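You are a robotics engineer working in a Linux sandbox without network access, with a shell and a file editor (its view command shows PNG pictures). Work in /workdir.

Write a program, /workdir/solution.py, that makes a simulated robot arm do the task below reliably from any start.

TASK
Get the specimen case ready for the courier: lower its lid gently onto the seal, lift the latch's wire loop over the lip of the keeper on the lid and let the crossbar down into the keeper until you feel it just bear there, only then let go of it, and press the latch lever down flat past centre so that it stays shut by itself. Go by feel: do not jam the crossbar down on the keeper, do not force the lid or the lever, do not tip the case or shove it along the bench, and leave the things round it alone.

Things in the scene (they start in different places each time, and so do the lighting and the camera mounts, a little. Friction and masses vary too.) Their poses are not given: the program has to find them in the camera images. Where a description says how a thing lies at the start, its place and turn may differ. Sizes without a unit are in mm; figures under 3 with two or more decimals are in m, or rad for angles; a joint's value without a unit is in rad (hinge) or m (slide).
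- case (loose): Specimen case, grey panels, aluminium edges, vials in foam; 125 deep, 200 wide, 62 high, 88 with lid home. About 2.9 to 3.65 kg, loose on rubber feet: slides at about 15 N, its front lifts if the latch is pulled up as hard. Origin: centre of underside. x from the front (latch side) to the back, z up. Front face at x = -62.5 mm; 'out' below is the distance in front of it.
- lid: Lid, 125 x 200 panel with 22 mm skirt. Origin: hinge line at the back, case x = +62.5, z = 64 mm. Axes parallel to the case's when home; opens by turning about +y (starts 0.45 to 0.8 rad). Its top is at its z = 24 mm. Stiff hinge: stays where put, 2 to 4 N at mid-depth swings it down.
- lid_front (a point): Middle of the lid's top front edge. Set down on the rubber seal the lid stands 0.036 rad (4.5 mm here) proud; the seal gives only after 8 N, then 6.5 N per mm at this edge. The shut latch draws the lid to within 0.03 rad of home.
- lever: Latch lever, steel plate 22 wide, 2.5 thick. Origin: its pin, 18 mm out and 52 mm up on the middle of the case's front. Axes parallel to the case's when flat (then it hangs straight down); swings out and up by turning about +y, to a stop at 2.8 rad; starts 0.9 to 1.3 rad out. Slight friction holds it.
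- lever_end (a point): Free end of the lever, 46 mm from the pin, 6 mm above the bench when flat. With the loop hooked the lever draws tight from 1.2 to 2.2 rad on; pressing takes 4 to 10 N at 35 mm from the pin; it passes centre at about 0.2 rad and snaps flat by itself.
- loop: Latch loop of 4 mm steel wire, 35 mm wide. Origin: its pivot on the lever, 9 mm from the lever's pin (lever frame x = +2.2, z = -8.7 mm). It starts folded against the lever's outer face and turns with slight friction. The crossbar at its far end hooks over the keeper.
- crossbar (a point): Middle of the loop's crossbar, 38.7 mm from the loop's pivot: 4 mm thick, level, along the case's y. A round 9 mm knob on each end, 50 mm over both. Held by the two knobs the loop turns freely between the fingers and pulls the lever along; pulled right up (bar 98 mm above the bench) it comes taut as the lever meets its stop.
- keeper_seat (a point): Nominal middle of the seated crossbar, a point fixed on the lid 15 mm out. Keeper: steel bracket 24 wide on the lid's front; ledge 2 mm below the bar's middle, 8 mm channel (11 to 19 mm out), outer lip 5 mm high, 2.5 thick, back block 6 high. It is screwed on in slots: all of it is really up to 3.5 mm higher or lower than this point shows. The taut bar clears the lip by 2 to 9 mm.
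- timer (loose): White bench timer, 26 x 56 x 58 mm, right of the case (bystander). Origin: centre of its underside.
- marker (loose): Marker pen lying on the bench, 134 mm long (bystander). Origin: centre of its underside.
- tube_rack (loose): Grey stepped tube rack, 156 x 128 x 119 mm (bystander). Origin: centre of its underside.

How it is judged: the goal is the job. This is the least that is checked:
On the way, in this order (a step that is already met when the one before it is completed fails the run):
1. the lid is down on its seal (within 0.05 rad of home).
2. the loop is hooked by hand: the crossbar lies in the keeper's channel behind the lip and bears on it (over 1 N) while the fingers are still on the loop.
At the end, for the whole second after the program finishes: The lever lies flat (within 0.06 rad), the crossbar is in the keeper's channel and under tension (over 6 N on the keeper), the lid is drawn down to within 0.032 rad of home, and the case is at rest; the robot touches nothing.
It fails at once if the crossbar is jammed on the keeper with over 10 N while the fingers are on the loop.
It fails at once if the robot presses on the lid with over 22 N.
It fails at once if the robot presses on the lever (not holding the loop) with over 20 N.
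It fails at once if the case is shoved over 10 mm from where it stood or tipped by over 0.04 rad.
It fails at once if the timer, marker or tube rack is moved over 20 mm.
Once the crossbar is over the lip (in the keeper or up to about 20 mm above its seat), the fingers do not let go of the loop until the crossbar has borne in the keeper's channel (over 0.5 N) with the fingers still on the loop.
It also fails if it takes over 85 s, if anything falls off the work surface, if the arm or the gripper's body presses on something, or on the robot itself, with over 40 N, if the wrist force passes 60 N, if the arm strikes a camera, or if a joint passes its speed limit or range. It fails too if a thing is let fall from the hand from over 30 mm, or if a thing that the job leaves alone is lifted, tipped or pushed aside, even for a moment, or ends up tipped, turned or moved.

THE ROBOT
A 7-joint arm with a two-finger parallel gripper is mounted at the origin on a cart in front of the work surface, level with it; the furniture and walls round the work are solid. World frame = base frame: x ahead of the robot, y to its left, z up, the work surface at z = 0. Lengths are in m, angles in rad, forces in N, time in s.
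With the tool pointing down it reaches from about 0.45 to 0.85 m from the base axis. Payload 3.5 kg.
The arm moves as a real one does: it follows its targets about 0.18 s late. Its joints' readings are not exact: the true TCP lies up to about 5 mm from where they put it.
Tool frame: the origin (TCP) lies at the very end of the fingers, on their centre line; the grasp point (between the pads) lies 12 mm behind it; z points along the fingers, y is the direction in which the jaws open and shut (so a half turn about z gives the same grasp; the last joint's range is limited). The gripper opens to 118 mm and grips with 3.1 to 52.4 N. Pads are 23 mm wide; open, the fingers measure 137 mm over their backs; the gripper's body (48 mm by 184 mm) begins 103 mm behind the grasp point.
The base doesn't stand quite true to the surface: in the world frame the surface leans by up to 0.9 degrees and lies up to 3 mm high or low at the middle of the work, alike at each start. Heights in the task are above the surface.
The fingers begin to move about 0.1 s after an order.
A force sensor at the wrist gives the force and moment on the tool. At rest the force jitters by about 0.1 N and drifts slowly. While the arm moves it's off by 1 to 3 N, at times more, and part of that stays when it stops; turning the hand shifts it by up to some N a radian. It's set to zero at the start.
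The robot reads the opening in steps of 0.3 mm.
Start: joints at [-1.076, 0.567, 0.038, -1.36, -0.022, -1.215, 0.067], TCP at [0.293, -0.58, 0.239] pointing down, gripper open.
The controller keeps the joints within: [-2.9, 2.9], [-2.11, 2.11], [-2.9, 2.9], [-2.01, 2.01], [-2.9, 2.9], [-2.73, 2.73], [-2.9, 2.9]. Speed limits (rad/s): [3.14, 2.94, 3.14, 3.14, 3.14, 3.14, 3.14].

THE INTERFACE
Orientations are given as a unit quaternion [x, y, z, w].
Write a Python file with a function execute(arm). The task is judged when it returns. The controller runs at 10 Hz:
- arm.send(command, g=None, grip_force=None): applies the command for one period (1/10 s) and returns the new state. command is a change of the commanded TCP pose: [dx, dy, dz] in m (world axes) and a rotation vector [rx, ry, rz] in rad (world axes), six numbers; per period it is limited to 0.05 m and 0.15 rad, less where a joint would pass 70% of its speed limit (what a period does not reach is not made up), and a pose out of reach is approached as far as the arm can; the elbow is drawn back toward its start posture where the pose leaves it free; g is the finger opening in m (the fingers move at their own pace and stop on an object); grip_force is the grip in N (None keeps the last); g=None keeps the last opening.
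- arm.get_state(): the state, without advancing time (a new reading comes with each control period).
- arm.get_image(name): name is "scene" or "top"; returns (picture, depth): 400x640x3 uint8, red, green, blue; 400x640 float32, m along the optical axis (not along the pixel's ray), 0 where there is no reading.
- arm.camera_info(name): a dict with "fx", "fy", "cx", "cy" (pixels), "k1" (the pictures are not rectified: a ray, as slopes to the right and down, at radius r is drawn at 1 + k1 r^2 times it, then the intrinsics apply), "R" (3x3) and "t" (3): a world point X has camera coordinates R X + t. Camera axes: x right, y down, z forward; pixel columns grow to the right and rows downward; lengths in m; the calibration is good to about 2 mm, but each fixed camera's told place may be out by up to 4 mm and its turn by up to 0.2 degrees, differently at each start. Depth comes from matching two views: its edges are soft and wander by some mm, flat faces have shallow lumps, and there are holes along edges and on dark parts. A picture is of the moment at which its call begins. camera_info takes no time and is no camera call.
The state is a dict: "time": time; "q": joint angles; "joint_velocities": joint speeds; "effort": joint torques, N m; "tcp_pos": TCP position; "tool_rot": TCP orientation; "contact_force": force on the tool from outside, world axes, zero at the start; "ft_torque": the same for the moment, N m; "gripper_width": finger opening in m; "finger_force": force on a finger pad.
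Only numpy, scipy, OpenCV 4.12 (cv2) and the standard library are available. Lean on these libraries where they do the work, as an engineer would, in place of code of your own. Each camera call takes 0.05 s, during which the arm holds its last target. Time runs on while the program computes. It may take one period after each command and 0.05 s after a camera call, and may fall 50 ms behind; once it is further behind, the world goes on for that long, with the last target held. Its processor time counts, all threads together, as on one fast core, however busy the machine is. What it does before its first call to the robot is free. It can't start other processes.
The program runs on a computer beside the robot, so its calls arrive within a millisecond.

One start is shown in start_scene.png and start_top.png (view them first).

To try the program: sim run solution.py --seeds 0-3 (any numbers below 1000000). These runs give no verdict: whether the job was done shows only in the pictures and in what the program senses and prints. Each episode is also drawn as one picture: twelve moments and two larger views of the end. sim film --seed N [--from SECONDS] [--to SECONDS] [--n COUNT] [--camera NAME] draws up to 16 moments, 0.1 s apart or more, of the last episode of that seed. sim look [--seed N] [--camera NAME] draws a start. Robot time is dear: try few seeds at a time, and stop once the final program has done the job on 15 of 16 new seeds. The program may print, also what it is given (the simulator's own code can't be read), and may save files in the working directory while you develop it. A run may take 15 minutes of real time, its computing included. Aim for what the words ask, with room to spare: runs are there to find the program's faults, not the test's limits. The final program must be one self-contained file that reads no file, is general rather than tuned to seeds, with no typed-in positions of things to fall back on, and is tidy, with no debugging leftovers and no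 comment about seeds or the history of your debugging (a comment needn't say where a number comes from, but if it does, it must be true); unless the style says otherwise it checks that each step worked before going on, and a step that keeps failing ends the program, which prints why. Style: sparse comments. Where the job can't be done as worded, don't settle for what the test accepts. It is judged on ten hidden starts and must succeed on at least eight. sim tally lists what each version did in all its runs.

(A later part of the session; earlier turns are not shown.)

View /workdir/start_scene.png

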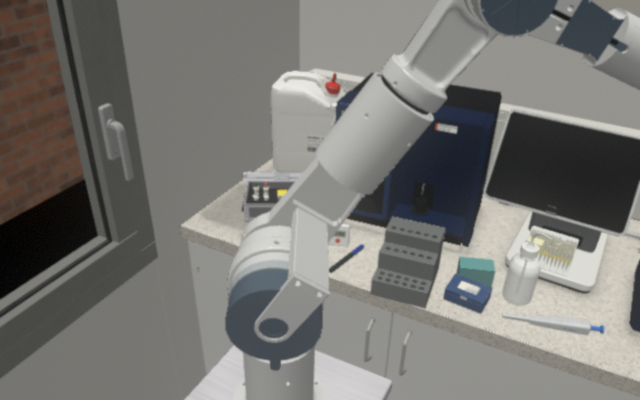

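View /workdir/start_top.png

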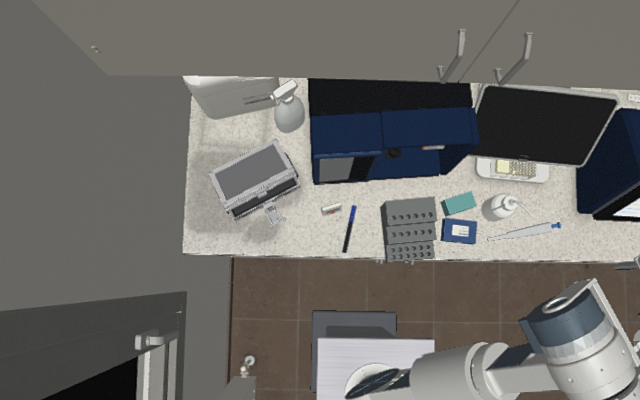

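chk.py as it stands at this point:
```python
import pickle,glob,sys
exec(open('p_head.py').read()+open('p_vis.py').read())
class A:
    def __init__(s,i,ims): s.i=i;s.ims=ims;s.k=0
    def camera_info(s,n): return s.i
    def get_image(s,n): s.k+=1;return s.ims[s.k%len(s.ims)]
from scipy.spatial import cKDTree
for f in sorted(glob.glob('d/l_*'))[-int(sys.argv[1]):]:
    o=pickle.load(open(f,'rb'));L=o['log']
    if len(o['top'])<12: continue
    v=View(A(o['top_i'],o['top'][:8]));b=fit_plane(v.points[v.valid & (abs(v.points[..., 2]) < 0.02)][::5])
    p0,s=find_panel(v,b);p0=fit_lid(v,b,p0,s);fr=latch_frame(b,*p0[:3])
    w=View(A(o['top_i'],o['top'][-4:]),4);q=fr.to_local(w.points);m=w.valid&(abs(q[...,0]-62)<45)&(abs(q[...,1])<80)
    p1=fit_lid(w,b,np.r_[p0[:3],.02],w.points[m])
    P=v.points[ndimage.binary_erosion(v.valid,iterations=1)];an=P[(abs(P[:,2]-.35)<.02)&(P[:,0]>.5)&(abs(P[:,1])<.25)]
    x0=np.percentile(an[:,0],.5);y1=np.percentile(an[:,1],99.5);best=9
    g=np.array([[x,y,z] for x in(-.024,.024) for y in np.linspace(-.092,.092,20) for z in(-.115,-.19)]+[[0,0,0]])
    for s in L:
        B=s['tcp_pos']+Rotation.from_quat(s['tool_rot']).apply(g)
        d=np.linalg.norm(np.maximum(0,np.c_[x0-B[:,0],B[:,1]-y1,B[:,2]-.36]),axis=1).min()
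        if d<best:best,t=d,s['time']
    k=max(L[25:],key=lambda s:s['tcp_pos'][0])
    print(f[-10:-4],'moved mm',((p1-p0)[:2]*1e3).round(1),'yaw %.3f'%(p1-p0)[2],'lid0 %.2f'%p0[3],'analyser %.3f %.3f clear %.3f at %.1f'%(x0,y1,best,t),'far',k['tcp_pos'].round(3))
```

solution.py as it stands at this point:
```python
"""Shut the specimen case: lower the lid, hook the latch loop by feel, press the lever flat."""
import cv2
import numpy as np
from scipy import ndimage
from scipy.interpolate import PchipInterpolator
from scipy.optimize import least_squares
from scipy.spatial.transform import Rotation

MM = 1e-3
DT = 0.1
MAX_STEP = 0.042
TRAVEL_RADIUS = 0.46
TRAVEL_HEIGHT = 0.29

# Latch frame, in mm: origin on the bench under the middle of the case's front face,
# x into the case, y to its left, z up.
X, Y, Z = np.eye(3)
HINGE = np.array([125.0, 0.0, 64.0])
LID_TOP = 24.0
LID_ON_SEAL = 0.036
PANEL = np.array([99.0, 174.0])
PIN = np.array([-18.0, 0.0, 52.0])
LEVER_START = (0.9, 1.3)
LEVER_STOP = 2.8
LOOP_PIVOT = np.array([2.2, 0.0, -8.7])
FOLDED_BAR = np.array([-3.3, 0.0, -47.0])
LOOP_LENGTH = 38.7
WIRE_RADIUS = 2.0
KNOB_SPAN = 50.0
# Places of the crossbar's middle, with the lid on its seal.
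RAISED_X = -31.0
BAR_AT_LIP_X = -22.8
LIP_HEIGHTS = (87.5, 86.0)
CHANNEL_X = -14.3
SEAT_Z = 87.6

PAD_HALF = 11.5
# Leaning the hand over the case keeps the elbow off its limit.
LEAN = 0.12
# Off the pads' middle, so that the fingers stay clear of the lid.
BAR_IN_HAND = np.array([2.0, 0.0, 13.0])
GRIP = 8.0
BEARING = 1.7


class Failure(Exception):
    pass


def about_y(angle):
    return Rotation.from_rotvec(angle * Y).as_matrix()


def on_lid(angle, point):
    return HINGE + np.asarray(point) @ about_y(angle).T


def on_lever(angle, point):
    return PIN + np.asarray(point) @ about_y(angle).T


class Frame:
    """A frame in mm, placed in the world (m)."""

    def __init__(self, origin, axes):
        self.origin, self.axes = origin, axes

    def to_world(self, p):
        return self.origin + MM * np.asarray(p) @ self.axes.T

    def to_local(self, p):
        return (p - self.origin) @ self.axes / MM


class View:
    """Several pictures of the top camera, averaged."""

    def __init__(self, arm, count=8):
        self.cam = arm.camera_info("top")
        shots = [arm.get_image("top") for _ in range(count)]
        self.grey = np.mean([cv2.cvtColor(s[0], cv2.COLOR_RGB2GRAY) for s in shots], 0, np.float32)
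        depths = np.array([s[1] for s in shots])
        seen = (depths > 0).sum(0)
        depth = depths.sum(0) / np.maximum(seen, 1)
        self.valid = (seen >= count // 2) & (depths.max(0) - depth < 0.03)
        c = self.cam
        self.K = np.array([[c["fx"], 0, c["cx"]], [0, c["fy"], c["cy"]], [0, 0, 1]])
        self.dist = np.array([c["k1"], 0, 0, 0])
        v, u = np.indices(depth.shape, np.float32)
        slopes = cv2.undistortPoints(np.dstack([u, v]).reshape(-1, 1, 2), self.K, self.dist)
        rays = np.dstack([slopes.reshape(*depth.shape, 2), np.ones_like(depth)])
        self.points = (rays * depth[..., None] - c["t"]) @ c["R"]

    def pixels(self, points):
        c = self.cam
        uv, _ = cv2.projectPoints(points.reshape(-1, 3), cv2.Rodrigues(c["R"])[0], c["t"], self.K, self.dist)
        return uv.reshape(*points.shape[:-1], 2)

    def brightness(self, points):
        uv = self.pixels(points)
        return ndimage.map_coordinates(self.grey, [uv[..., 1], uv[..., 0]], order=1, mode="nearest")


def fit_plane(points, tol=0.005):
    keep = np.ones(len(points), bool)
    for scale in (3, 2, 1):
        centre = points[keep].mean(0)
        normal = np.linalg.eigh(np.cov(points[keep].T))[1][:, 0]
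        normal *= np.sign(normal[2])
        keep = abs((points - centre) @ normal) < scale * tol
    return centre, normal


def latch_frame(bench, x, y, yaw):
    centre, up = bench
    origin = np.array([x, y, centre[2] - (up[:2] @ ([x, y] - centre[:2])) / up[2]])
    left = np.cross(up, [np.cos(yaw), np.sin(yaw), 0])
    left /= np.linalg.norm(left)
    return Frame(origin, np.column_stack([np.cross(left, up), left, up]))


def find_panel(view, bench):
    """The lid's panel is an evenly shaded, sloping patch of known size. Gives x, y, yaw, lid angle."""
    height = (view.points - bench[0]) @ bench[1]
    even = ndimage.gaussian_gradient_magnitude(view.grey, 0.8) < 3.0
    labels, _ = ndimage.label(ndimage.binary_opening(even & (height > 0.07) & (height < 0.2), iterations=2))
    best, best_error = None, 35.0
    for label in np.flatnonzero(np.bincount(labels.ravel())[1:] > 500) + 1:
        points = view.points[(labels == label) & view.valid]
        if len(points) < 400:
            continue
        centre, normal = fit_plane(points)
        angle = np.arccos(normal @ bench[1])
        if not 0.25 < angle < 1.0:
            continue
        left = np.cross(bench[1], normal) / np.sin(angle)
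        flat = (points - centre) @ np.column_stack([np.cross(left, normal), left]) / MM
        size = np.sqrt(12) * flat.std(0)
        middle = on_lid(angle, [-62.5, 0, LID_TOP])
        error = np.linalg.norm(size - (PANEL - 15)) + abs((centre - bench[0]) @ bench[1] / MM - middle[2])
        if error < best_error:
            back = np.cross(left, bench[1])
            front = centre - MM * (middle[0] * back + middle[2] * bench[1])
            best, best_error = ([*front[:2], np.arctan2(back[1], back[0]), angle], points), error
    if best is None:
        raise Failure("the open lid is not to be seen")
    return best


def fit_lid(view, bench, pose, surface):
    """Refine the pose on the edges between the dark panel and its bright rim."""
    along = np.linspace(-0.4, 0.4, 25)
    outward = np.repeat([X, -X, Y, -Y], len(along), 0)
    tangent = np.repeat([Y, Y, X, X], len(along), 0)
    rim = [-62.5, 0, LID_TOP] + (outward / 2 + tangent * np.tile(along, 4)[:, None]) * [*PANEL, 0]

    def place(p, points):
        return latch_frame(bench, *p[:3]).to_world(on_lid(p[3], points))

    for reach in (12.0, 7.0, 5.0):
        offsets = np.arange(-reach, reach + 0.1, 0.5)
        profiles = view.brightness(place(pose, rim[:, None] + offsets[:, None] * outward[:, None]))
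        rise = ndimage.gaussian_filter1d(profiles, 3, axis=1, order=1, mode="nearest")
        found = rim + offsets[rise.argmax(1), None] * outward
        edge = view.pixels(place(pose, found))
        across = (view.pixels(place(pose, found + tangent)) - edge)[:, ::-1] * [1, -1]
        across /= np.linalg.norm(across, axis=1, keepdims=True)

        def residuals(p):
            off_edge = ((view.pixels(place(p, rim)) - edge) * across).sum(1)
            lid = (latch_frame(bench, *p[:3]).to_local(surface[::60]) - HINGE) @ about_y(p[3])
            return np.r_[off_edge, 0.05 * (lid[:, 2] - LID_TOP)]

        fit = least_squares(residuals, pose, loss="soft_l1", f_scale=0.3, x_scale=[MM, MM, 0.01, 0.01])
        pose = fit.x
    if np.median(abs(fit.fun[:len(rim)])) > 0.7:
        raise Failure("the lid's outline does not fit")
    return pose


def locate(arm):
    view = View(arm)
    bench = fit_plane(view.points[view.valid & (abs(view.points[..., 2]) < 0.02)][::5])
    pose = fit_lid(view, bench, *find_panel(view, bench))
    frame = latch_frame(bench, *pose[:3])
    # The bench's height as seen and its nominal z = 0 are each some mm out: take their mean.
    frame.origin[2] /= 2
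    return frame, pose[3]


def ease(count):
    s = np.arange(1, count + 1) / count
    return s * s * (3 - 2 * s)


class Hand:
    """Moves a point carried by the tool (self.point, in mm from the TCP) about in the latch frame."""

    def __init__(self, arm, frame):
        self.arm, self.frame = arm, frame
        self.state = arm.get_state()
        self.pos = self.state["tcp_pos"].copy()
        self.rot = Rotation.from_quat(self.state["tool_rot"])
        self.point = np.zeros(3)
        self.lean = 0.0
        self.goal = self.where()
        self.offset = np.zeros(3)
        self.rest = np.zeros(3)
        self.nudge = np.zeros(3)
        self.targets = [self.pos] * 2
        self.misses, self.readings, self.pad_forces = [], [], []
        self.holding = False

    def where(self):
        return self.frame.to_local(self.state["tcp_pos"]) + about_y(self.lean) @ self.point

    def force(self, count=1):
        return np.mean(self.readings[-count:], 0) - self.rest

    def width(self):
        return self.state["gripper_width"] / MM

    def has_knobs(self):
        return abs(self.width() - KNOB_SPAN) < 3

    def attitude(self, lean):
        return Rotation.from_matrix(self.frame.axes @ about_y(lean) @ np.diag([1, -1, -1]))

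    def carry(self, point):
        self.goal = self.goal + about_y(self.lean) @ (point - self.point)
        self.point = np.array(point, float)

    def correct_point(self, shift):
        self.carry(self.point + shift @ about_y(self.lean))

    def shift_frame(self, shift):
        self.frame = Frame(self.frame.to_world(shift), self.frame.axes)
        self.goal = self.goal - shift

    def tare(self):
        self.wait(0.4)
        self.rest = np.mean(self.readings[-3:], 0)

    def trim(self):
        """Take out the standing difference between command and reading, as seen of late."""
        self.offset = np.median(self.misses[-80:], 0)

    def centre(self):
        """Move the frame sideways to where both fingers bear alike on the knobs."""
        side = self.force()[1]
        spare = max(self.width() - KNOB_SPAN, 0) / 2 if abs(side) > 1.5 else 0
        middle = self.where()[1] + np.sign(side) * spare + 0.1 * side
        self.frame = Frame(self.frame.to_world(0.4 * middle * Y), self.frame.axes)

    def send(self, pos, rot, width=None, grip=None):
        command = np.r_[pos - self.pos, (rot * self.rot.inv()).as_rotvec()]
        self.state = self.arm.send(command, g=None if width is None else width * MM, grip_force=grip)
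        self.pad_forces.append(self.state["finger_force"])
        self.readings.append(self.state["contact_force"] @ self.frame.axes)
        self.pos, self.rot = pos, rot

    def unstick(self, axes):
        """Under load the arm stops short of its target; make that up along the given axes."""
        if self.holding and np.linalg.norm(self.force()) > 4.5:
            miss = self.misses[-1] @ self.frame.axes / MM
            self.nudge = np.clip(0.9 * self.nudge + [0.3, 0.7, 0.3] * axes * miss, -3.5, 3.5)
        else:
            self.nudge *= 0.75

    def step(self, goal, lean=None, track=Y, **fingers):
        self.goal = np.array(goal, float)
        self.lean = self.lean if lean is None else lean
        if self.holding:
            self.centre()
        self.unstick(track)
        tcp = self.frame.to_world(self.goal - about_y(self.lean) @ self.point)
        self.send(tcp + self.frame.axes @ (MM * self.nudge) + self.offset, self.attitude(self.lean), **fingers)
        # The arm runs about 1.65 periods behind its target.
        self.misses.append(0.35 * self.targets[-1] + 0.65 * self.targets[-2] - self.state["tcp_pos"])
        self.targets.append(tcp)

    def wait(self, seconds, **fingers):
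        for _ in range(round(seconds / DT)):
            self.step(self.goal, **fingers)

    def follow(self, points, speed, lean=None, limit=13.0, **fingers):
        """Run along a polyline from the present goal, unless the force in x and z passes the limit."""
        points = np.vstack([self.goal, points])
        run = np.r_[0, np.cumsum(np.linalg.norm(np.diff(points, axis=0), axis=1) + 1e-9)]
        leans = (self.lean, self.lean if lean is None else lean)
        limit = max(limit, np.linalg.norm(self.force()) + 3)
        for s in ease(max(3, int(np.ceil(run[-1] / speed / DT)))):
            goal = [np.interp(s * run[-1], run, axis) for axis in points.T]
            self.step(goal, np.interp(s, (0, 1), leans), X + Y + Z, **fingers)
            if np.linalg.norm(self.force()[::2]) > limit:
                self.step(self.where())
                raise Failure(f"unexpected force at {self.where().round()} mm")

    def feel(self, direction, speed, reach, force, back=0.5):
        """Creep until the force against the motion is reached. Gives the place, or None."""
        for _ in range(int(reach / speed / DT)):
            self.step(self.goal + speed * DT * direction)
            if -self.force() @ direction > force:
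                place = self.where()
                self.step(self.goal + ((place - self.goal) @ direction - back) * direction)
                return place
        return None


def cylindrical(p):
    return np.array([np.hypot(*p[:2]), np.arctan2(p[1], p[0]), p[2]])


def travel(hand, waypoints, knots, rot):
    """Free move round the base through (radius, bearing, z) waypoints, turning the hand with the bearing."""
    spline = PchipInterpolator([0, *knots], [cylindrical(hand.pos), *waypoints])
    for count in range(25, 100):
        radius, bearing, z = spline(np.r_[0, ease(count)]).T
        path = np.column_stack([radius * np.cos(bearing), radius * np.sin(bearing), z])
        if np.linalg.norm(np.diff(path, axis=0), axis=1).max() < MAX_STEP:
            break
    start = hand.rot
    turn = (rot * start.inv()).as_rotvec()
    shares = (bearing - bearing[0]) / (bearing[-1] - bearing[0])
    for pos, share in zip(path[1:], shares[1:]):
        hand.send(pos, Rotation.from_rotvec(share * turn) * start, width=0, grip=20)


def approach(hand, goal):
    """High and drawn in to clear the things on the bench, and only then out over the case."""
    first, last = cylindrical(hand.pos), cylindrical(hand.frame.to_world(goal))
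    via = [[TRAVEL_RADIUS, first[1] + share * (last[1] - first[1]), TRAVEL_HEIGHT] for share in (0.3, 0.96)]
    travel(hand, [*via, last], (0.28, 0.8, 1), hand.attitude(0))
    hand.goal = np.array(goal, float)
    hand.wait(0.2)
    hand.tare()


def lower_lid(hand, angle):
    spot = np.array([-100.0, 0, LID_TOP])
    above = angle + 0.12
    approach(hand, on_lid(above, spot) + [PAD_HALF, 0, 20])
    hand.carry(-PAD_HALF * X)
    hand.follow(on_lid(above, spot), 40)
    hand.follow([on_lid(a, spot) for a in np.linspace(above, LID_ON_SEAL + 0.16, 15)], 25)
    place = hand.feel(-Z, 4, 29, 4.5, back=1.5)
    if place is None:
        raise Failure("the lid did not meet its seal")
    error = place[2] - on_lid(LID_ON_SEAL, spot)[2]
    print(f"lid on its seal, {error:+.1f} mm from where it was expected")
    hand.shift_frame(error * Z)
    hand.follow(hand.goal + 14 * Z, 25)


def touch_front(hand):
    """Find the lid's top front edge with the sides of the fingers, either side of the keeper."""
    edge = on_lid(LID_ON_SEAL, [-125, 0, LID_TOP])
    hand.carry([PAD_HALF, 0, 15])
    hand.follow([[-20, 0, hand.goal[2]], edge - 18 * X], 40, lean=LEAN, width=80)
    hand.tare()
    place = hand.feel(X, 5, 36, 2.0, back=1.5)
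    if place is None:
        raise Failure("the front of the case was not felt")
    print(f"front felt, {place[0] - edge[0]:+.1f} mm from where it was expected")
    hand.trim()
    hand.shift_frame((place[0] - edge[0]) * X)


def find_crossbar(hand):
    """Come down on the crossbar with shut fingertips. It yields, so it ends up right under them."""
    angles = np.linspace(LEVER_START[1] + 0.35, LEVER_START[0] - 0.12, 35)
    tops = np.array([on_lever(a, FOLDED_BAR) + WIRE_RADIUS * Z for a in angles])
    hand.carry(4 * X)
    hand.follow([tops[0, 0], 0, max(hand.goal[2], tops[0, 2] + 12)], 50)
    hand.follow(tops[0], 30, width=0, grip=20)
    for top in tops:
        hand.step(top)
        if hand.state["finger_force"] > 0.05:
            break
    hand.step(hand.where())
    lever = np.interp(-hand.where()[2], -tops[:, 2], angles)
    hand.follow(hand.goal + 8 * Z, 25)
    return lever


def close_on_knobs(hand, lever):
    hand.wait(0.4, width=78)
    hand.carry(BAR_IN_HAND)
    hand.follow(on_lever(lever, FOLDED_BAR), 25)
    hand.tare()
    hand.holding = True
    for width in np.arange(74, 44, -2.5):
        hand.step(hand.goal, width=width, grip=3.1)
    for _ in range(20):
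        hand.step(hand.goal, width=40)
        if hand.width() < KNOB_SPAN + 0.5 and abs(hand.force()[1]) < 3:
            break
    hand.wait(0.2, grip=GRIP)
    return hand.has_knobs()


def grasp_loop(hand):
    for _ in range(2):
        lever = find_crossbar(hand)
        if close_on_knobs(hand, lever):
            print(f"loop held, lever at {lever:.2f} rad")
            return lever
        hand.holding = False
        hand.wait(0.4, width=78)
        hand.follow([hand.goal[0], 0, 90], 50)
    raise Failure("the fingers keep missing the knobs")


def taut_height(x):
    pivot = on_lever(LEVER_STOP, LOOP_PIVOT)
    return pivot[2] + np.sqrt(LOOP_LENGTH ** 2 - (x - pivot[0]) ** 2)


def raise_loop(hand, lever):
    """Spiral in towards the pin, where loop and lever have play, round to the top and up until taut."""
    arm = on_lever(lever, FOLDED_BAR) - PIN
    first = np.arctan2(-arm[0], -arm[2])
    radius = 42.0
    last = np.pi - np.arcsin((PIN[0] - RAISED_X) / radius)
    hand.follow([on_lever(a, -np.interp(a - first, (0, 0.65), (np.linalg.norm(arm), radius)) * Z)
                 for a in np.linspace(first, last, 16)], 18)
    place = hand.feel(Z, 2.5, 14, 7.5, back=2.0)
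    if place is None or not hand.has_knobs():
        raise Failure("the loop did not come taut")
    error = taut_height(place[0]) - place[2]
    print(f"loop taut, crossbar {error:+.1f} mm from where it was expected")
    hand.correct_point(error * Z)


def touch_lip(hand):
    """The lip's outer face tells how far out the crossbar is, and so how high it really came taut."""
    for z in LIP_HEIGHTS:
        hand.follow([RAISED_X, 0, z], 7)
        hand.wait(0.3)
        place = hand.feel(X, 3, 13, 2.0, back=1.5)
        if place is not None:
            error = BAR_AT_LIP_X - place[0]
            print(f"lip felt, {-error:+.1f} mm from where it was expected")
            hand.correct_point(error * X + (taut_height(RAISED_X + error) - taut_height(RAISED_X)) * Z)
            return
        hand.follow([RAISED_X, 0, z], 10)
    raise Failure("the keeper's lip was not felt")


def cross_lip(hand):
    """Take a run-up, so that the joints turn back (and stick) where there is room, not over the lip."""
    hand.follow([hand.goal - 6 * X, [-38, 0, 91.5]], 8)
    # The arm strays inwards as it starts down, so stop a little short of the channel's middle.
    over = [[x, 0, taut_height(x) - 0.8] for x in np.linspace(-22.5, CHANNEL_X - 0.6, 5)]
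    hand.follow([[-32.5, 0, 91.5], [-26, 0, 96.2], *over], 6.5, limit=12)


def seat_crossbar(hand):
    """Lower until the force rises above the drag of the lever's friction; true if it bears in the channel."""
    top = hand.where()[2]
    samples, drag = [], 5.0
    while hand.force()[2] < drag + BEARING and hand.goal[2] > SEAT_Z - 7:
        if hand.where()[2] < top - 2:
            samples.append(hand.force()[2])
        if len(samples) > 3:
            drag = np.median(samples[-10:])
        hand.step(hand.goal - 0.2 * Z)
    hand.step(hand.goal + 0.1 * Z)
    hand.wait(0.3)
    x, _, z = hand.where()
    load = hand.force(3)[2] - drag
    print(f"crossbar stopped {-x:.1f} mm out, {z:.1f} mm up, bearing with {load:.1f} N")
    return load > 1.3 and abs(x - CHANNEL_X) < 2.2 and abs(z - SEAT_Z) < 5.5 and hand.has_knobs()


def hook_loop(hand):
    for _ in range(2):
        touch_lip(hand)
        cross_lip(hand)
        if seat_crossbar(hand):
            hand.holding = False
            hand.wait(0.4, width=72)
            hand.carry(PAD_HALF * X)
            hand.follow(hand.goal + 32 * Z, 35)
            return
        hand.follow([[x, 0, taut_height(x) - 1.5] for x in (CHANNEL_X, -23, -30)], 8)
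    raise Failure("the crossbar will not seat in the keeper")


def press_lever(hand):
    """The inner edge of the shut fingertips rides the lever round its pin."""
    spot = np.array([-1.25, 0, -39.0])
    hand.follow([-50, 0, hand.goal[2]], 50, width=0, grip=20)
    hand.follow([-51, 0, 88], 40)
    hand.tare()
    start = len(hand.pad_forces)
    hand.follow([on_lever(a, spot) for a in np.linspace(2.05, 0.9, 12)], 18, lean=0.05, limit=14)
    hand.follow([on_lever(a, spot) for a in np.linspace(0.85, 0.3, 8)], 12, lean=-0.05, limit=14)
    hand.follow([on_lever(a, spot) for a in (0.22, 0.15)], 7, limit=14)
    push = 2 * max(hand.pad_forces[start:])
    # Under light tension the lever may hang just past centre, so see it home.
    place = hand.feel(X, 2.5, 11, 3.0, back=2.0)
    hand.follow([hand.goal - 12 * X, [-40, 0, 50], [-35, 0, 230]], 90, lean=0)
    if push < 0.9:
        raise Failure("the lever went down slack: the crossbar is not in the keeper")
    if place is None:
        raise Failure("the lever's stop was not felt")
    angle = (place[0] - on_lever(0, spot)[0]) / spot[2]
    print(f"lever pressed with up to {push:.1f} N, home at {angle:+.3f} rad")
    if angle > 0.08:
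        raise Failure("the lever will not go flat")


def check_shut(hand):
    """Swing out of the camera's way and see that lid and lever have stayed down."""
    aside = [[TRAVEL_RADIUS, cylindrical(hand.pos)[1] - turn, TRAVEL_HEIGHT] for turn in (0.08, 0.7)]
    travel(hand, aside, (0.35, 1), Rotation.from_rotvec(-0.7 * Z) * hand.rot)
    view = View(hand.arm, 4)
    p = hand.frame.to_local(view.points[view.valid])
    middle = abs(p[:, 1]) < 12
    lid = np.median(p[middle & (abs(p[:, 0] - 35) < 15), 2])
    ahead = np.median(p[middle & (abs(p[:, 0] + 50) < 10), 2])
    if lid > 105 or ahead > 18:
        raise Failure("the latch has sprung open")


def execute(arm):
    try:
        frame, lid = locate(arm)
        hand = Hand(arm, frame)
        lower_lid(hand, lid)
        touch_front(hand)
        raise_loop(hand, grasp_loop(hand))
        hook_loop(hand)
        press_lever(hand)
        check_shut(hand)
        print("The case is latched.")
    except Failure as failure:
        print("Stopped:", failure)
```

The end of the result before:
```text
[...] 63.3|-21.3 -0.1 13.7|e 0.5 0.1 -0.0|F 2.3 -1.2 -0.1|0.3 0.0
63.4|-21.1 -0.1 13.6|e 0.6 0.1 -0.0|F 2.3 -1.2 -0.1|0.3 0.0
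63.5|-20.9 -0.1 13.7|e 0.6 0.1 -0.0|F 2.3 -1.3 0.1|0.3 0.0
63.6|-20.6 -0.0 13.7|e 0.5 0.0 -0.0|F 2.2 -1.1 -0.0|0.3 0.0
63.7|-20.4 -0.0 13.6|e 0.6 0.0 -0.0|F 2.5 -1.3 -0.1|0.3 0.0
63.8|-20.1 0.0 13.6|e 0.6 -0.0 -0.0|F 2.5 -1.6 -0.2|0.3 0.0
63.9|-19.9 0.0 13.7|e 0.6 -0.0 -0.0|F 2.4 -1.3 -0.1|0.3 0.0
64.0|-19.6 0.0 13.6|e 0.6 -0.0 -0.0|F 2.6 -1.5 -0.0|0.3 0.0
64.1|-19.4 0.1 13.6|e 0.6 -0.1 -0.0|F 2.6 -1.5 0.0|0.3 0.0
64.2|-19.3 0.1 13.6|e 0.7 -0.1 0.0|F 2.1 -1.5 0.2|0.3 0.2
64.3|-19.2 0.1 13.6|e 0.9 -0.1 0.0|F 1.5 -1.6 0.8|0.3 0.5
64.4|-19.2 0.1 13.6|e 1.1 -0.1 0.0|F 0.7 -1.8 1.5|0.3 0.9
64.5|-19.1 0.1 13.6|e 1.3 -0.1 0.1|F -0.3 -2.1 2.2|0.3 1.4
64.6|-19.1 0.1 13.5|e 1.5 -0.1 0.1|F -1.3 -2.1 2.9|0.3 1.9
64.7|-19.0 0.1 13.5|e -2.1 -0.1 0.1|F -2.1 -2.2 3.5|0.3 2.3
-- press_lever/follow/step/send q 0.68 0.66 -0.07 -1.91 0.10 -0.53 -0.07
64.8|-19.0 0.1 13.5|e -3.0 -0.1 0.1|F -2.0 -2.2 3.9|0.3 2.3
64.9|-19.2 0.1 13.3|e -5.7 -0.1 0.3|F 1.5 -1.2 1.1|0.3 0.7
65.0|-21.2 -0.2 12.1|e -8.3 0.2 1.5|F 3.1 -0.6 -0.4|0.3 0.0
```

```bash
cd /workdir; sim run solution.py --seeds 400-407 > r1.txt; grep -v -e printed -e picture r1.txt | cut -c1-130 | sed 's/ from where it was expected//; s/peaks.*limit)://' | paste -sd' ' | sed 's/seed /\nseed /g; s/  */ /g'
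```

```text

seed 400: ran (68.4 s) {'wrist_N': 8.72, 'joint_speed': 0.21} lid on its seal, +6.7 mm front felt, -3.4 mm loop held, lever at 1.09 rad loop taut, crossbar -1.0 mm lip felt, -1.7 mm crossbar stopped 14.9 mm out, 85.7 mm up, bearing with 4.6 N lever pressed with up to 2.3 N, home at +0.008 rad The case is latched. 
seed 401: ran (68.2 s) {'wrist_N': 8.77, 'joint_speed': 0.2} lid on its seal, +3.3 mm front felt, +1.9 mm loop held, lever at 1.23 rad loop taut, crossbar -0.6 mm lip felt, -0.8 mm crossbar stopped 15.0 mm out, 89.2 mm up, bearing with 3.8 N lever pressed with up to 4.1 N, home at -0.006 rad The case is latched. 
seed 402: ran (71.17 s, 0.07 s of it while the program computed) {'wrist_N': 11.45, 'joint_speed': 0.21} lid on its seal, +6.1 mm front felt, +2.0 mm loop held, lever at 1.04 rad loop taut, crossbar -0.8 mm lip felt, -1.2 mm crossbar stopped 14.9 mm out, 88.3 mm up, bearing with 4.9 N lever pressed with up to 3.7 N, home at +0.003 rad The case is latched. 
seed 403: ran (69.43 s, 0.13 s of it while the program computed) {'wrist_N': 10.15, 'joint_speed': 0.21} lid on its seal, +0.4 mm front felt, +3.3 mm loop held, lever at 1.15 rad loop taut, crossbar -0.6 mm lip felt, -1.5 mm crossbar stopped 14.9 mm out, 89.4 mm up, bearing with 4.0 N lever pressed with up to 4.3 N, home at +0.003 rad The case is latched. 
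seed 404: ran (68.56 s, 0.06 s of it while the program computed) {'wrist_N': 7.74, 'joint_speed': 0.21} lid on its seal, +7.9 mm front felt, -0.4 mm loop held, lever at 1.15 rad loop taut, crossbar -0.4 mm lip felt, -1.0 mm crossbar stopped 14.9 mm out, 86.7 mm up, bearing with 4.4 N lever pressed with up to 2.7 N, home at -0.004 rad The case is latched. 
seed 405: ran (69.57 s, 0.07 s of it while the program computed) {'wrist_N': 10.34, 'joint_speed': 0.2} lid on its seal, +5.7 mm front felt, +5.7 mm loop held, lever at 1.21 rad loop taut, crossbar -0.8 mm lip felt, -1.5 mm crossbar stopped 15.0 mm out, 87.1 mm up, bearing with 4.7 N lever pressed with up to 3.0 N, home at -0.009 rad The case is latched. 
seed 406: ran (66.57 s, 0.07 s of it while the program computed) {'wrist_N': 9.09, 'joint_speed': 0.2} lid on its seal, +9.8 mm front felt, +1.6 mm loop held, lever at 1.21 rad loop taut, crossbar -0.4 mm lip felt, -0.7 mm crossbar stopped 15.0 mm out, 89.6 mm up, bearing with 4.0 N lever pressed with up to 4.4 N, home at -0.008 rad The case is latched. 
seed 407: ran (67.79 s, 0.09 s of it while the program computed) {'wrist_N': 9.51, 'joint_speed': 0.21} lid on its seal, +3.5 mm front felt, +1.2 mm loop held, lever at 1.12 rad loop taut, crossbar -0.7 mm lip felt, -1.6 mm crossbar stopped 15.0 mm out, 89.1 mm up, bearing with 4.5 N lever pressed with up to 4.1 N, home at -0.002 rad The case is latched. 8 run
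```

```bash
cd /workdir; sim run solution.py --seeds 408-415 > r2.txt; grep -v -e printed -e picture r2.txt | cut -c1-130 | sed 's/ from where it was expected//; s/peaks.*limit)://' | paste -sd' ' | sed 's/seed /\nseed /g; s/  */ /g'; python3 - <<'E'
import re,cv2,numpy as np
fs=re.findall(r'picture: (\S+)',open('r1.txt').read()+open('r2.txt').read());out=[]
for f in fs:
    im=cv2.imread(f);c=cv2.resize(im[820:990,150:370],None,fx=2,fy=2,interpolation=cv2.INTER_CUBIC);cv2.putText(c,f[-7:-4],(0,20),0,.7,(0,0,255),2);out.append(c)
cv2.imwrite('a.png',np.vstack([np.hstack(out[k:k+4]) for k in range(0,16,4)]))
E
sim tally | tail -30; sed -n '305,600p' solution.py
```

View /workdir/a.png

```text

seed 408: ran (70.0 s, 0.1 s of it while the program computed) {'wrist_N': 14.53, 'joint_speed': 0.21} lid on its seal, +1.3 mm front felt, +5.9 mm loop held, lever at 1.23 rad loop taut, crossbar -0.7 mm lip felt, -2.4 mm crossbar stopped 14.9 mm out, 89.0 mm up, bearing with 4.3 N lever pressed with up to 3.4 N, home at -0.006 rad The case is latched. 
seed 409: ran (70.51 s, 0.11 s of it while the program computed) {'wrist_N': 9.98, 'joint_speed': 0.21} lid on its seal, -0.7 mm front felt, +6.2 mm loop held, lever at 1.04 rad loop taut, crossbar -0.7 mm lip felt, -1.0 mm crossbar stopped 15.0 mm out, 90.2 mm up, bearing with 3.7 N lever pressed with up to 4.9 N, home at +0.002 rad The case is latched. 
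seed 410: ran (69.67 s, 0.07 s of it while the program computed) {'wrist_N': 9.4, 'joint_speed': 0.21} lid on its seal, +3.3 mm front felt, -1.8 mm loop held, lever at 1.31 rad loop taut, crossbar -0.7 mm lip felt, -1.0 mm crossbar stopped 15.0 mm out, 86.3 mm up, bearing with 4.6 N lever pressed with up to 2.5 N, home at -0.001 rad The case is latched. 
seed 411: ran (69.87 s, 0.07 s of it while the program computed) {'wrist_N': 10.67, 'joint_speed': 0.21} lid on its seal, +2.7 mm front felt, +2.9 mm loop held, lever at 1.18 rad loop taut, crossbar -0.4 mm lip felt, -0.9 mm crossbar stopped 14.9 mm out, 90.3 mm up, bearing with 4.2 N lever pressed with up to 5.0 N, home at -0.003 rad The case is latched. 
seed 412: ran (72.45 s, 0.05 s of it while the program computed) {'wrist_N': 9.05, 'joint_speed': 0.21} lid on its seal, +2.5 mm front felt, +2.4 mm loop held, lever at 1.23 rad loop taut, crossbar -0.7 mm lip felt, -0.4 mm crossbar stopped 14.9 mm out, 83.7 mm up, bearing with 3.5 N lever pressed with up to 1.3 N, home at -0.000 rad The case is latched. 
seed 413: ran (70.8 s) {'wrist_N': 8.97, 'joint_speed': 0.21} lid on its seal, +0.0 mm front felt, -4.8 mm loop held, lever at 1.26 rad loop taut, crossbar -0.9 mm lip felt, -1.0 mm crossbar stopped 14.9 mm out, 85.2 mm up, bearing with 3.7 N lever pressed with up to 1.8 N, home at +0.012 rad The case is latched. 
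seed 414: ran (68.4 s) {'wrist_N': 10.03, 'joint_speed': 0.21} lid on its seal, +6.2 mm front felt, -1.6 mm loop held, lever at 1.23 rad loop taut, crossbar -0.6 mm lip felt, -1.4 mm crossbar stopped 15.0 mm out, 87.3 mm up, bearing with 4.7 N lever pressed with up to 3.1 N, home at +0.001 rad The case is latched. 
seed 415: ran (67.4 s) {'wrist_N': 10.48, 'joint_speed': 0.21} lid on its seal, +3.2 mm front felt, +1.4 mm loop held, lever at 1.36 rad loop taut, crossbar -0.7 mm lip felt, -1.2 mm crossbar stopped 15.0 mm out, 89.5 mm up, bearing with 3.8 N lever pressed with up to 4.4 N, home at -0.004 rad The case is latched. 8 run
versions 1-9: 14 runs
version 10, dev.py: 4 runs, on seeds 0-2,4; peak wrist force 11 N, highest fall 0 mm, largest shift of a thing to be left alone 1 mm
version 11, dev.py: 4 runs, on seeds 1-2,5-6; peak wrist force 11 N, highest fall 0 mm, largest shift of a thing to be left alone 1 mm
version 12, dev.py: 4 runs, on seeds 1,7-9; peak wrist force 11 N, highest fall 0 mm, largest shift of a thing to be left alone 1 mm
version 13, dev.py: 2 runs, on seeds 1,7; peak wrist force 10 N, highest fall 0 mm, largest shift of a thing to be left alone 1 mm
version 14, solution.py: 8 runs, on seeds 100-107; peak wrist force 11 N, highest fall 0 mm, largest shift of a thing to be left alone 1 mm
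version 15, solution.py: 8 runs, on seeds 200-207; peak wrist force 11 N, highest fall 0 mm, largest shift of a thing to be left alone 1 mm
version 16, dev.py: 1 runs, on seeds 207; peak wrist force 8 N, highest fall 0 mm, largest shift of a thing to be left alone 1 mm
version 17, dev.py: 3 runs, on seeds 5,204,207; peak wrist force 10 N, highest fall 0 mm, largest shift of a thing to be left alone 0 mm
version 18, dev.py: 2 runs, on seeds 2,204; peak wrist force 10 N, highest fall 0 mm, largest shift of a thing to be left alone 1 mm
version 19, solution.py: 8 runs, on seeds 300-307; peak wrist force 11 N, highest fall 0 mm, largest shift of a thing to be left alone 1 mm
version 20, dev.py: 2 runs, on seeds 3,304; peak wrist force 10 N, highest fall 0 mm, largest shift of a thing to be left alone 0 mm
version 21, solution.py as it stands: 16 runs, on seeds 400-415; peak wrist force 14 N, highest fall 0 mm, largest shift of a thing to be left alone 1 mm
                self.step(self.goal + ((place - self.goal) @ direction - back) * direction)
                return place
        return None


def cylindrical(p):
    return np.array([np.hypot(*p[:2]), np.arctan2(p[1], p[0]), p[2]])


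def travel(hand, waypoints, knots, rot):
    """Free move round the base through (radius, bearing, z) waypoints, turning the hand with the bearing."""
    spline = PchipInterpolator([0, *knots], [cylindrical(hand.pos), *waypoints])
    for count in range(25, 100):
        radius, bearing, z = spline(np.r_[0, ease(count)]).T
        path = np.column_stack([radius * np.cos(bearing), radius * np.sin(bearing), z])
        if np.linalg.norm(np.diff(path, axis=0), axis=1).max() < MAX_STEP:
            break
    start = hand.rot
    turn = (rot * start.inv()).as_rotvec()
    shares = (bearing - bearing[0]) / (bearing[-1] - bearing[0])
    for pos, share in zip(path[1:], shares[1:]):
        hand.send(pos, Rotation.from_rotvec(share * turn) * start, width=0, grip=20)


def approach(hand, goal):
    """High and drawn in to clear the things on the bench, and only then out over the case."""
    first, last = cylindrical(hand.pos), cylindrical(hand.frame.to_world(goal))
    via = [[TRAVEL_RADIUS, first[1] + share * (last[1] - first[1]), TRAVEL_HEIGHT] for share in (0.3, 0.96)]
    travel(hand, [*via, last], (0.28, 0.8, 1), hand.attitude(0))
    hand.goal = np.array(goal, float)
    hand.wait(0.2)
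    hand.tare()


def lower_lid(hand, angle):
    spot = np.array([-100.0, 0, LID_TOP])
    above = angle + 0.12
    approach(hand, on_lid(above, spot) + [PAD_HALF, 0, 20])
    hand.carry(-PAD_HALF * X)
    hand.follow(on_lid(above, spot), 40)
    hand.follow([on_lid(a, spot) for a in np.linspace(above, LID_ON_SEAL + 0.16, 15)], 25)
    place = hand.feel(-Z, 4, 29, 4.5, back=1.5)
    if place is None:
        raise Failure("the lid did not meet its seal")
    error = place[2] - on_lid(LID_ON_SEAL, spot)[2]
    print(f"lid on its seal, {error:+.1f} mm from where it was expected")
    hand.shift_frame(error * Z)
    hand.follow(hand.goal + 14 * Z, 25)


def touch_front(hand):
    """Find the lid's top front edge with the sides of the fingers, either side of the keeper."""
    edge = on_lid(LID_ON_SEAL, [-125, 0, LID_TOP])
    hand.carry([PAD_HALF, 0, 15])
    hand.follow([[-20, 0, hand.goal[2]], edge - 18 * X], 40, lean=LEAN, width=80)
    hand.tare()
    place = hand.feel(X, 5, 36, 2.0, back=1.5)
    if place is None:
        raise Failure("the front of the case was not felt")
    print(f"front felt, {place[0] - edge[0]:+.1f} mm from where it was expected")
    hand.trim()
    hand.shift_frame((place[0] - edge[0]) * X)


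def find_crossbar(hand):
    """Come down on the crossbar with shut fingertips. It yields, so it ends up right under them."""
    angles = np.linspace(LEVER_START[1] + 0.35, LEVER_START[0] - 0.12, 35)
    tops = np.array([on_lever(a, FOLDED_BAR) + WIRE_RADIUS * Z for a in angles])
    hand.carry(4 * X)
    hand.follow([tops[0, 0], 0, max(hand.goal[2], tops[0, 2] + 12)], 50)
    hand.follow(tops[0], 30, width=0, grip=20)
    for top in tops:
        hand.step(top)
        if hand.state["finger_force"] > 0.05:
            break
    hand.step(hand.where())
    lever = np.interp(-hand.where()[2], -tops[:, 2], angles)
    hand.follow(hand.goal + 8 * Z, 25)
    return lever


def close_on_knobs(hand, lever):
    hand.wait(0.4, width=78)
    hand.carry(BAR_IN_HAND)
    hand.follow(on_lever(lever, FOLDED_BAR), 25)
    hand.tare()
    hand.holding = True
    for width in np.arange(74, 44, -2.5):
        hand.step(hand.goal, width=width, grip=3.1)
    for _ in range(20):
        hand.step(hand.goal, width=40)
        if hand.width() < KNOB_SPAN + 0.5 and abs(hand.force()[1]) < 3:
            break
    hand.wait(0.2, grip=GRIP)
    return hand.has_knobs()


def grasp_loop(hand):
    for _ in range(2):
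        lever = find_crossbar(hand)
        if close_on_knobs(hand, lever):
            print(f"loop held, lever at {lever:.2f} rad")
            return lever
        hand.holding = False
        hand.wait(0.4, width=78)
        hand.follow([hand.goal[0], 0, 90], 50)
    raise Failure("the fingers keep missing the knobs")


def taut_height(x):
    pivot = on_lever(LEVER_STOP, LOOP_PIVOT)
    return pivot[2] + np.sqrt(LOOP_LENGTH ** 2 - (x - pivot[0]) ** 2)


def raise_loop(hand, lever):
    """Spiral in towards the pin, where loop and lever have play, round to the top and up until taut."""
    arm = on_lever(lever, FOLDED_BAR) - PIN
    first = np.arctan2(-arm[0], -arm[2])
    radius = 42.0
    last = np.pi - np.arcsin((PIN[0] - RAISED_X) / radius)
    hand.follow([on_lever(a, -np.interp(a - first, (0, 0.65), (np.linalg.norm(arm), radius)) * Z)
                 for a in np.linspace(first, last, 16)], 18)
    place = hand.feel(Z, 2.5, 14, 7.5, back=2.0)
    if place is None or not hand.has_knobs():
        raise Failure("the loop did not come taut")
    error = taut_height(place[0]) - place[2]
    print(f"loop taut, crossbar {error:+.1f} mm from where it was expected")
    hand.correct_point(error * Z)


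def touch_lip(hand):
    """The lip's outer face tells how far out the crossbar is, and so how high it really came taut."""
    for z in LIP_HEIGHTS:
        hand.follow([RAISED_X, 0, z], 7)
        hand.wait(0.3)
        place = hand.feel(X, 3, 13, 2.0, back=1.5)
        if place is not None:
            error = BAR_AT_LIP_X - place[0]
            print(f"lip felt, {-error:+.1f} mm from where it was expected")
            hand.correct_point(error * X + (taut_height(RAISED_X + error) - taut_height(RAISED_X)) * Z)
            return
        hand.follow([RAISED_X, 0, z], 10)
    raise Failure("the keeper's lip was not felt")


def cross_lip(hand):
    """Take a run-up, so that the joints turn back (and stick) where there is room, not over the lip."""
    hand.follow([hand.goal - 6 * X, [-38, 0, 91.5]], 8)
    # The arm strays inwards as it starts down, so stop a little short of the channel's middle.
    over = [[x, 0, taut_height(x) - 0.8] for x in np.linspace(-22.5, CHANNEL_X - 0.6, 5)]
    hand.follow([[-32.5, 0, 91.5], [-26, 0, 96.2], *over], 6.5, limit=12)


def seat_crossbar(hand):
    """Lower until the force rises above the drag of the lever's friction; true if it bears in the channel."""
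    top = hand.where()[2]
    samples, drag = [], 5.0
    while hand.force()[2] < drag + BEARING and hand.goal[2] > SEAT_Z - 7:
        if hand.where()[2] < top - 2:
            samples.append(hand.force()[2])
        if len(samples) > 3:
            drag = np.median(samples[-10:])
        hand.step(hand.goal - 0.2 * Z)
    hand.step(hand.goal + 0.1 * Z)
    hand.wait(0.3)
    x, _, z = hand.where()
    load = hand.force(3)[2] - drag
    print(f"crossbar stopped {-x:.1f} mm out, {z:.1f} mm up, bearing with {load:.1f} N")
    return load > 1.3 and abs(x - CHANNEL_X) < 2.2 and abs(z - SEAT_Z) < 5.5 and hand.has_knobs()


def hook_loop(hand):
    for _ in range(2):
        touch_lip(hand)
        cross_lip(hand)
        if seat_crossbar(hand):
            hand.holding = False
            hand.wait(0.4, width=72)
            hand.carry(PAD_HALF * X)
            hand.follow(hand.goal + 32 * Z, 35)
            return
        hand.follow([[x, 0, taut_height(x) - 1.5] for x in (CHANNEL_X, -23, -30)], 8)
    raise Failure("the crossbar will not seat in the keeper")


def press_lever(hand):
    """The inner edge of the shut fingertips rides the lever round its pin."""
    spot = np.array([-1.25, 0, -39.0])
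    hand.follow([-50, 0, hand.goal[2]], 50, width=0, grip=20)
    hand.follow([-51, 0, 88], 40)
    hand.tare()
    start = len(hand.pad_forces)
    hand.follow([on_lever(a, spot) for a in np.linspace(2.05, 0.9, 12)], 18, lean=0.05, limit=14)
    hand.follow([on_lever(a, spot) for a in np.linspace(0.85, 0.3, 8)], 12, lean=-0.05, limit=14)
    hand.follow([on_lever(a, spot) for a in (0.22, 0.15)], 7, limit=14)
    push = 2 * max(hand.pad_forces[start:])
    # Under light tension the lever may hang just past centre, so see it home.
    place = hand.feel(X, 2.5, 11, 3.0, back=2.0)
    hand.follow([hand.goal - 12 * X, [-40, 0, 50], [-35, 0, 230]], 90, lean=0)
    if push < 0.9:
        raise Failure("the lever went down slack: the crossbar is not in the keeper")
    if place is None:
        raise Failure("the lever's stop was not felt")
    angle = (place[0] - on_lever(0, spot)[0]) / spot[2]
    print(f"lever pressed with up to {push:.1f} N, home at {angle:+.3f} rad")
    if angle > 0.08:
        raise Failure("the lever will not go flat")


def check_shut(hand):
    """Swing out of the camera's way and see that lid and lever have stayed down."""
    aside = [[TRAVEL_RADIUS, cylindrical(hand.pos)[1] - turn, TRAVEL_HEIGHT] for turn in (0.08, 0.7)]
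    travel(hand, aside, (0.35, 1), Rotation.from_rotvec(-0.7 * Z) * hand.rot)
    view = View(hand.arm, 4)
    p = hand.frame.to_local(view.points[view.valid])
    middle = abs(p[:, 1]) < 12
    lid = np.median(p[middle & (abs(p[:, 0] - 35) < 15), 2])
    ahead = np.median(p[middle & (abs(p[:, 0] + 50) < 10), 2])
    if lid > 105 or ahead > 18:
        raise Failure("the latch has sprung open")


def execute(arm):
    try:
        frame, lid = locate(arm)
        hand = Hand(arm, frame)
        lower_lid(hand, lid)
        touch_front(hand)
        raise_loop(hand, grasp_loop(hand))
        hook_loop(hand)
        press_lever(hand)
        check_shut(hand)
        print("The case is latched.")
    except Failure as failure:
        print("Stopped:", failure)
```

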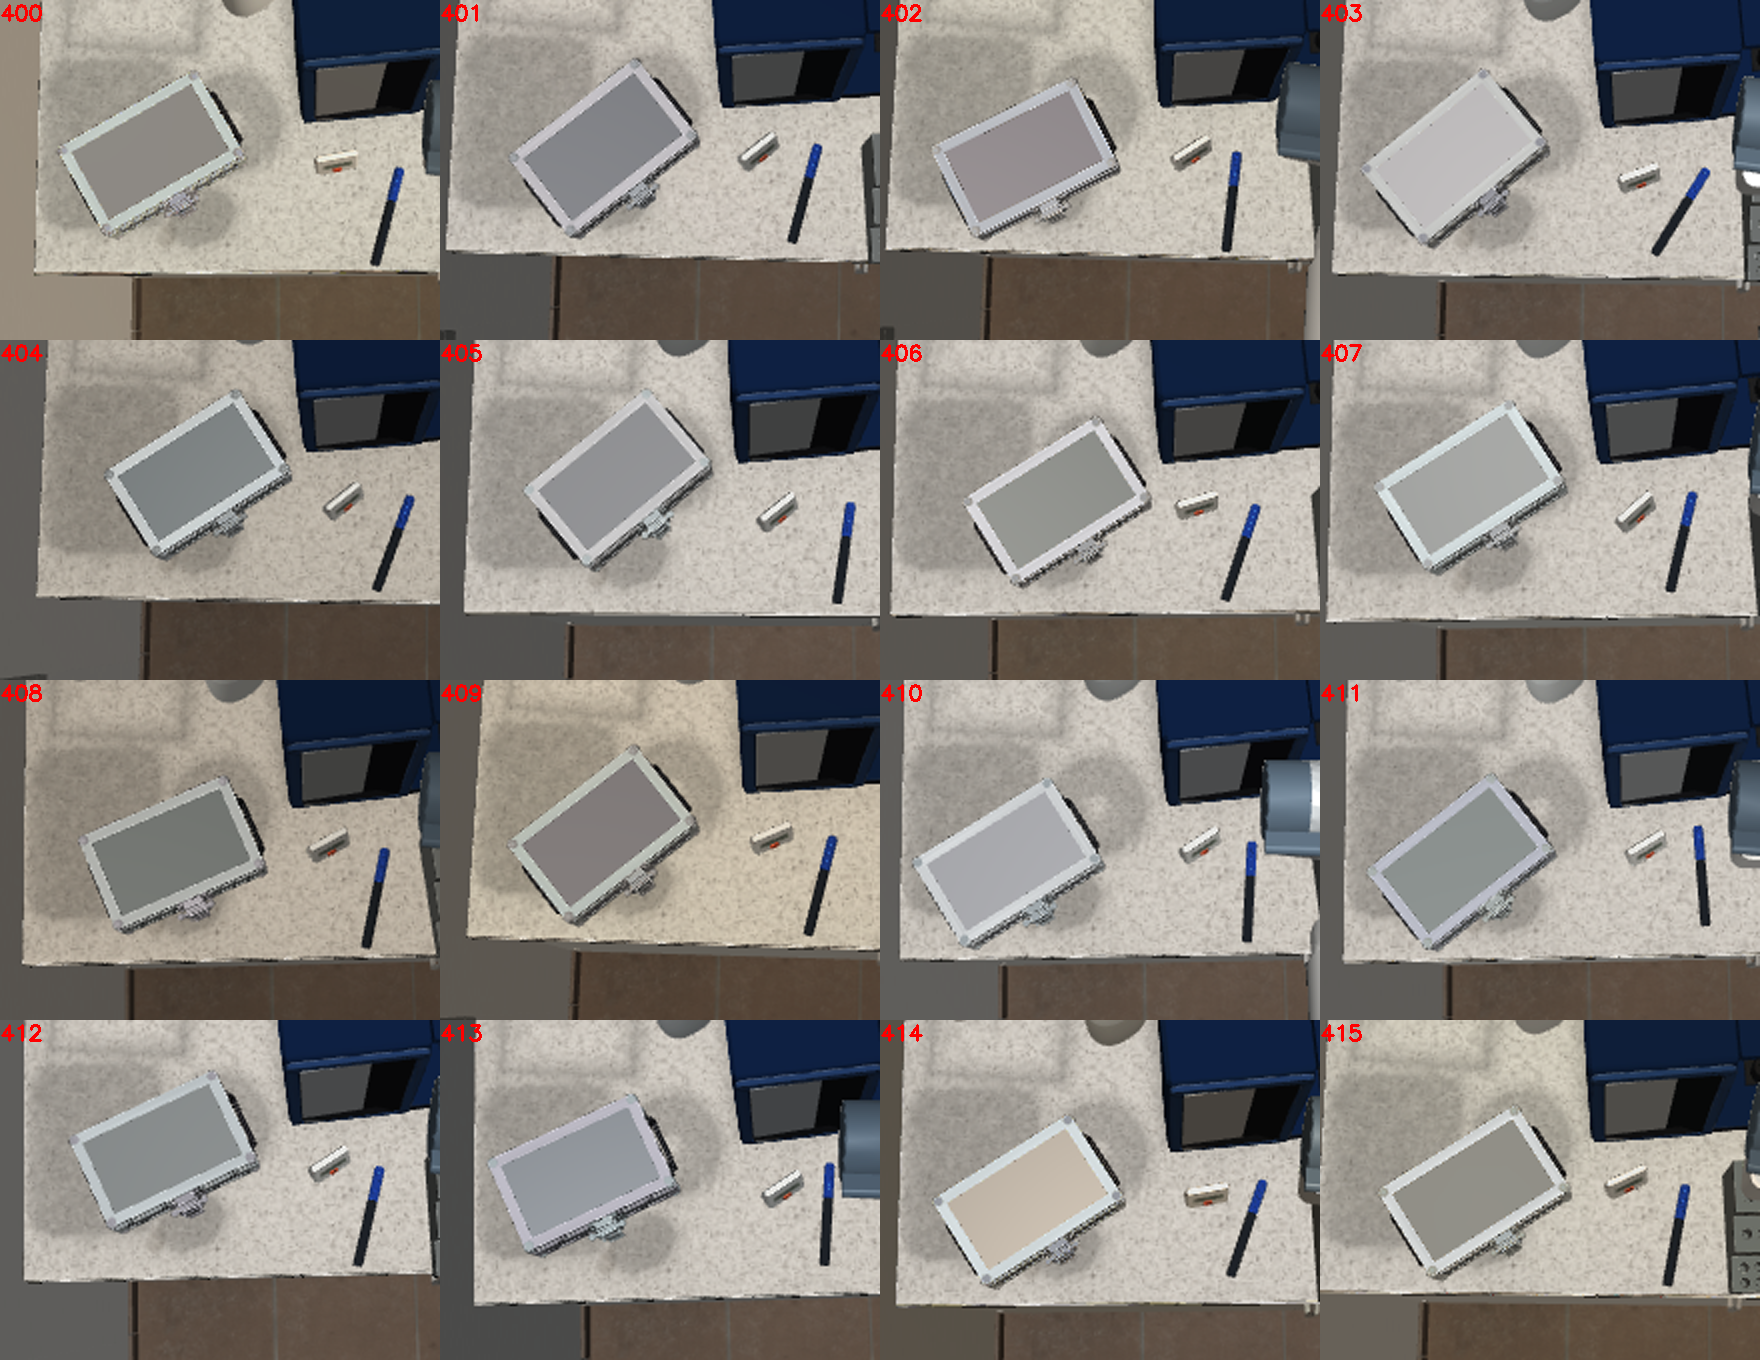

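```bash
cd /workdir; sim run dev.py --seeds 408 | grep -e peaks -e latched -e Stop; python3 chk.py 1; python3 - <<'E'
import pickle,glob,numpy as np
L=pickle.load(open(sorted(glob.glob('d/l_*'))[-1],'rb'))['log'];r=L[180]['contact_force']
for s in sorted(L[45:],key=lambda s:-np.linalg.norm(s['contact_force']-r))[:5]: print('%.1f'%s['time'],s['tag'],((s['contact_force']-r)@s['ax']).round(1),((s['tcp_pos']-s['o'])@s['ax']*1e3+s['pt']).round(1))
E
grep -n -i -e seed -e pickle -e 'open(' solution.py; sim tally | tail -2
```

```text
  peaks (forces smoothed over 0.04 s; joint_speed as a share of its limit): {'wrist_N': 14.53, 'joint_speed': 0.21}
    The case is latched.
536443 moved mm [0.  0.2] yaw -0.004 lid0 0.63 analyser 0.570 0.180 clear 0.061 at 4.5 far [0.517 0.334 0.165]
36.9 raise_loop/feel/step/send [  3.7  -0.  -14.2] [-31.6  -0.1  98.6]
36.8 raise_loop/feel/step/send [ 1.9  3.3 -9.7] [-32.   -0.4  97.8]
41.3 hook_loop/cross_lip/follow/step/send [ 0.2  7.6 -3.1] [-25.2  -0.6  87.2]
41.4 hook_loop/cross_lip/follow/step/send [ 0.3  7.5 -3.1] [-26.   -0.7  87.4]
30.2 raise_loop/follow/step/send [-0.2 -8.1 -0.7] [-65.4   0.7  48.8]
version 20, dev.py: 3 runs, on seeds 3,304,408; peak wrist force 14 N, highest fall 0 mm, largest shift of a thing to be left alone 0 mm
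version 21, solution.py as it stands: 16 runs, on seeds 400-415; peak wrist force 14 N, highest fall 0 mm, largest shift of a thing to be left alone 1 mm
```

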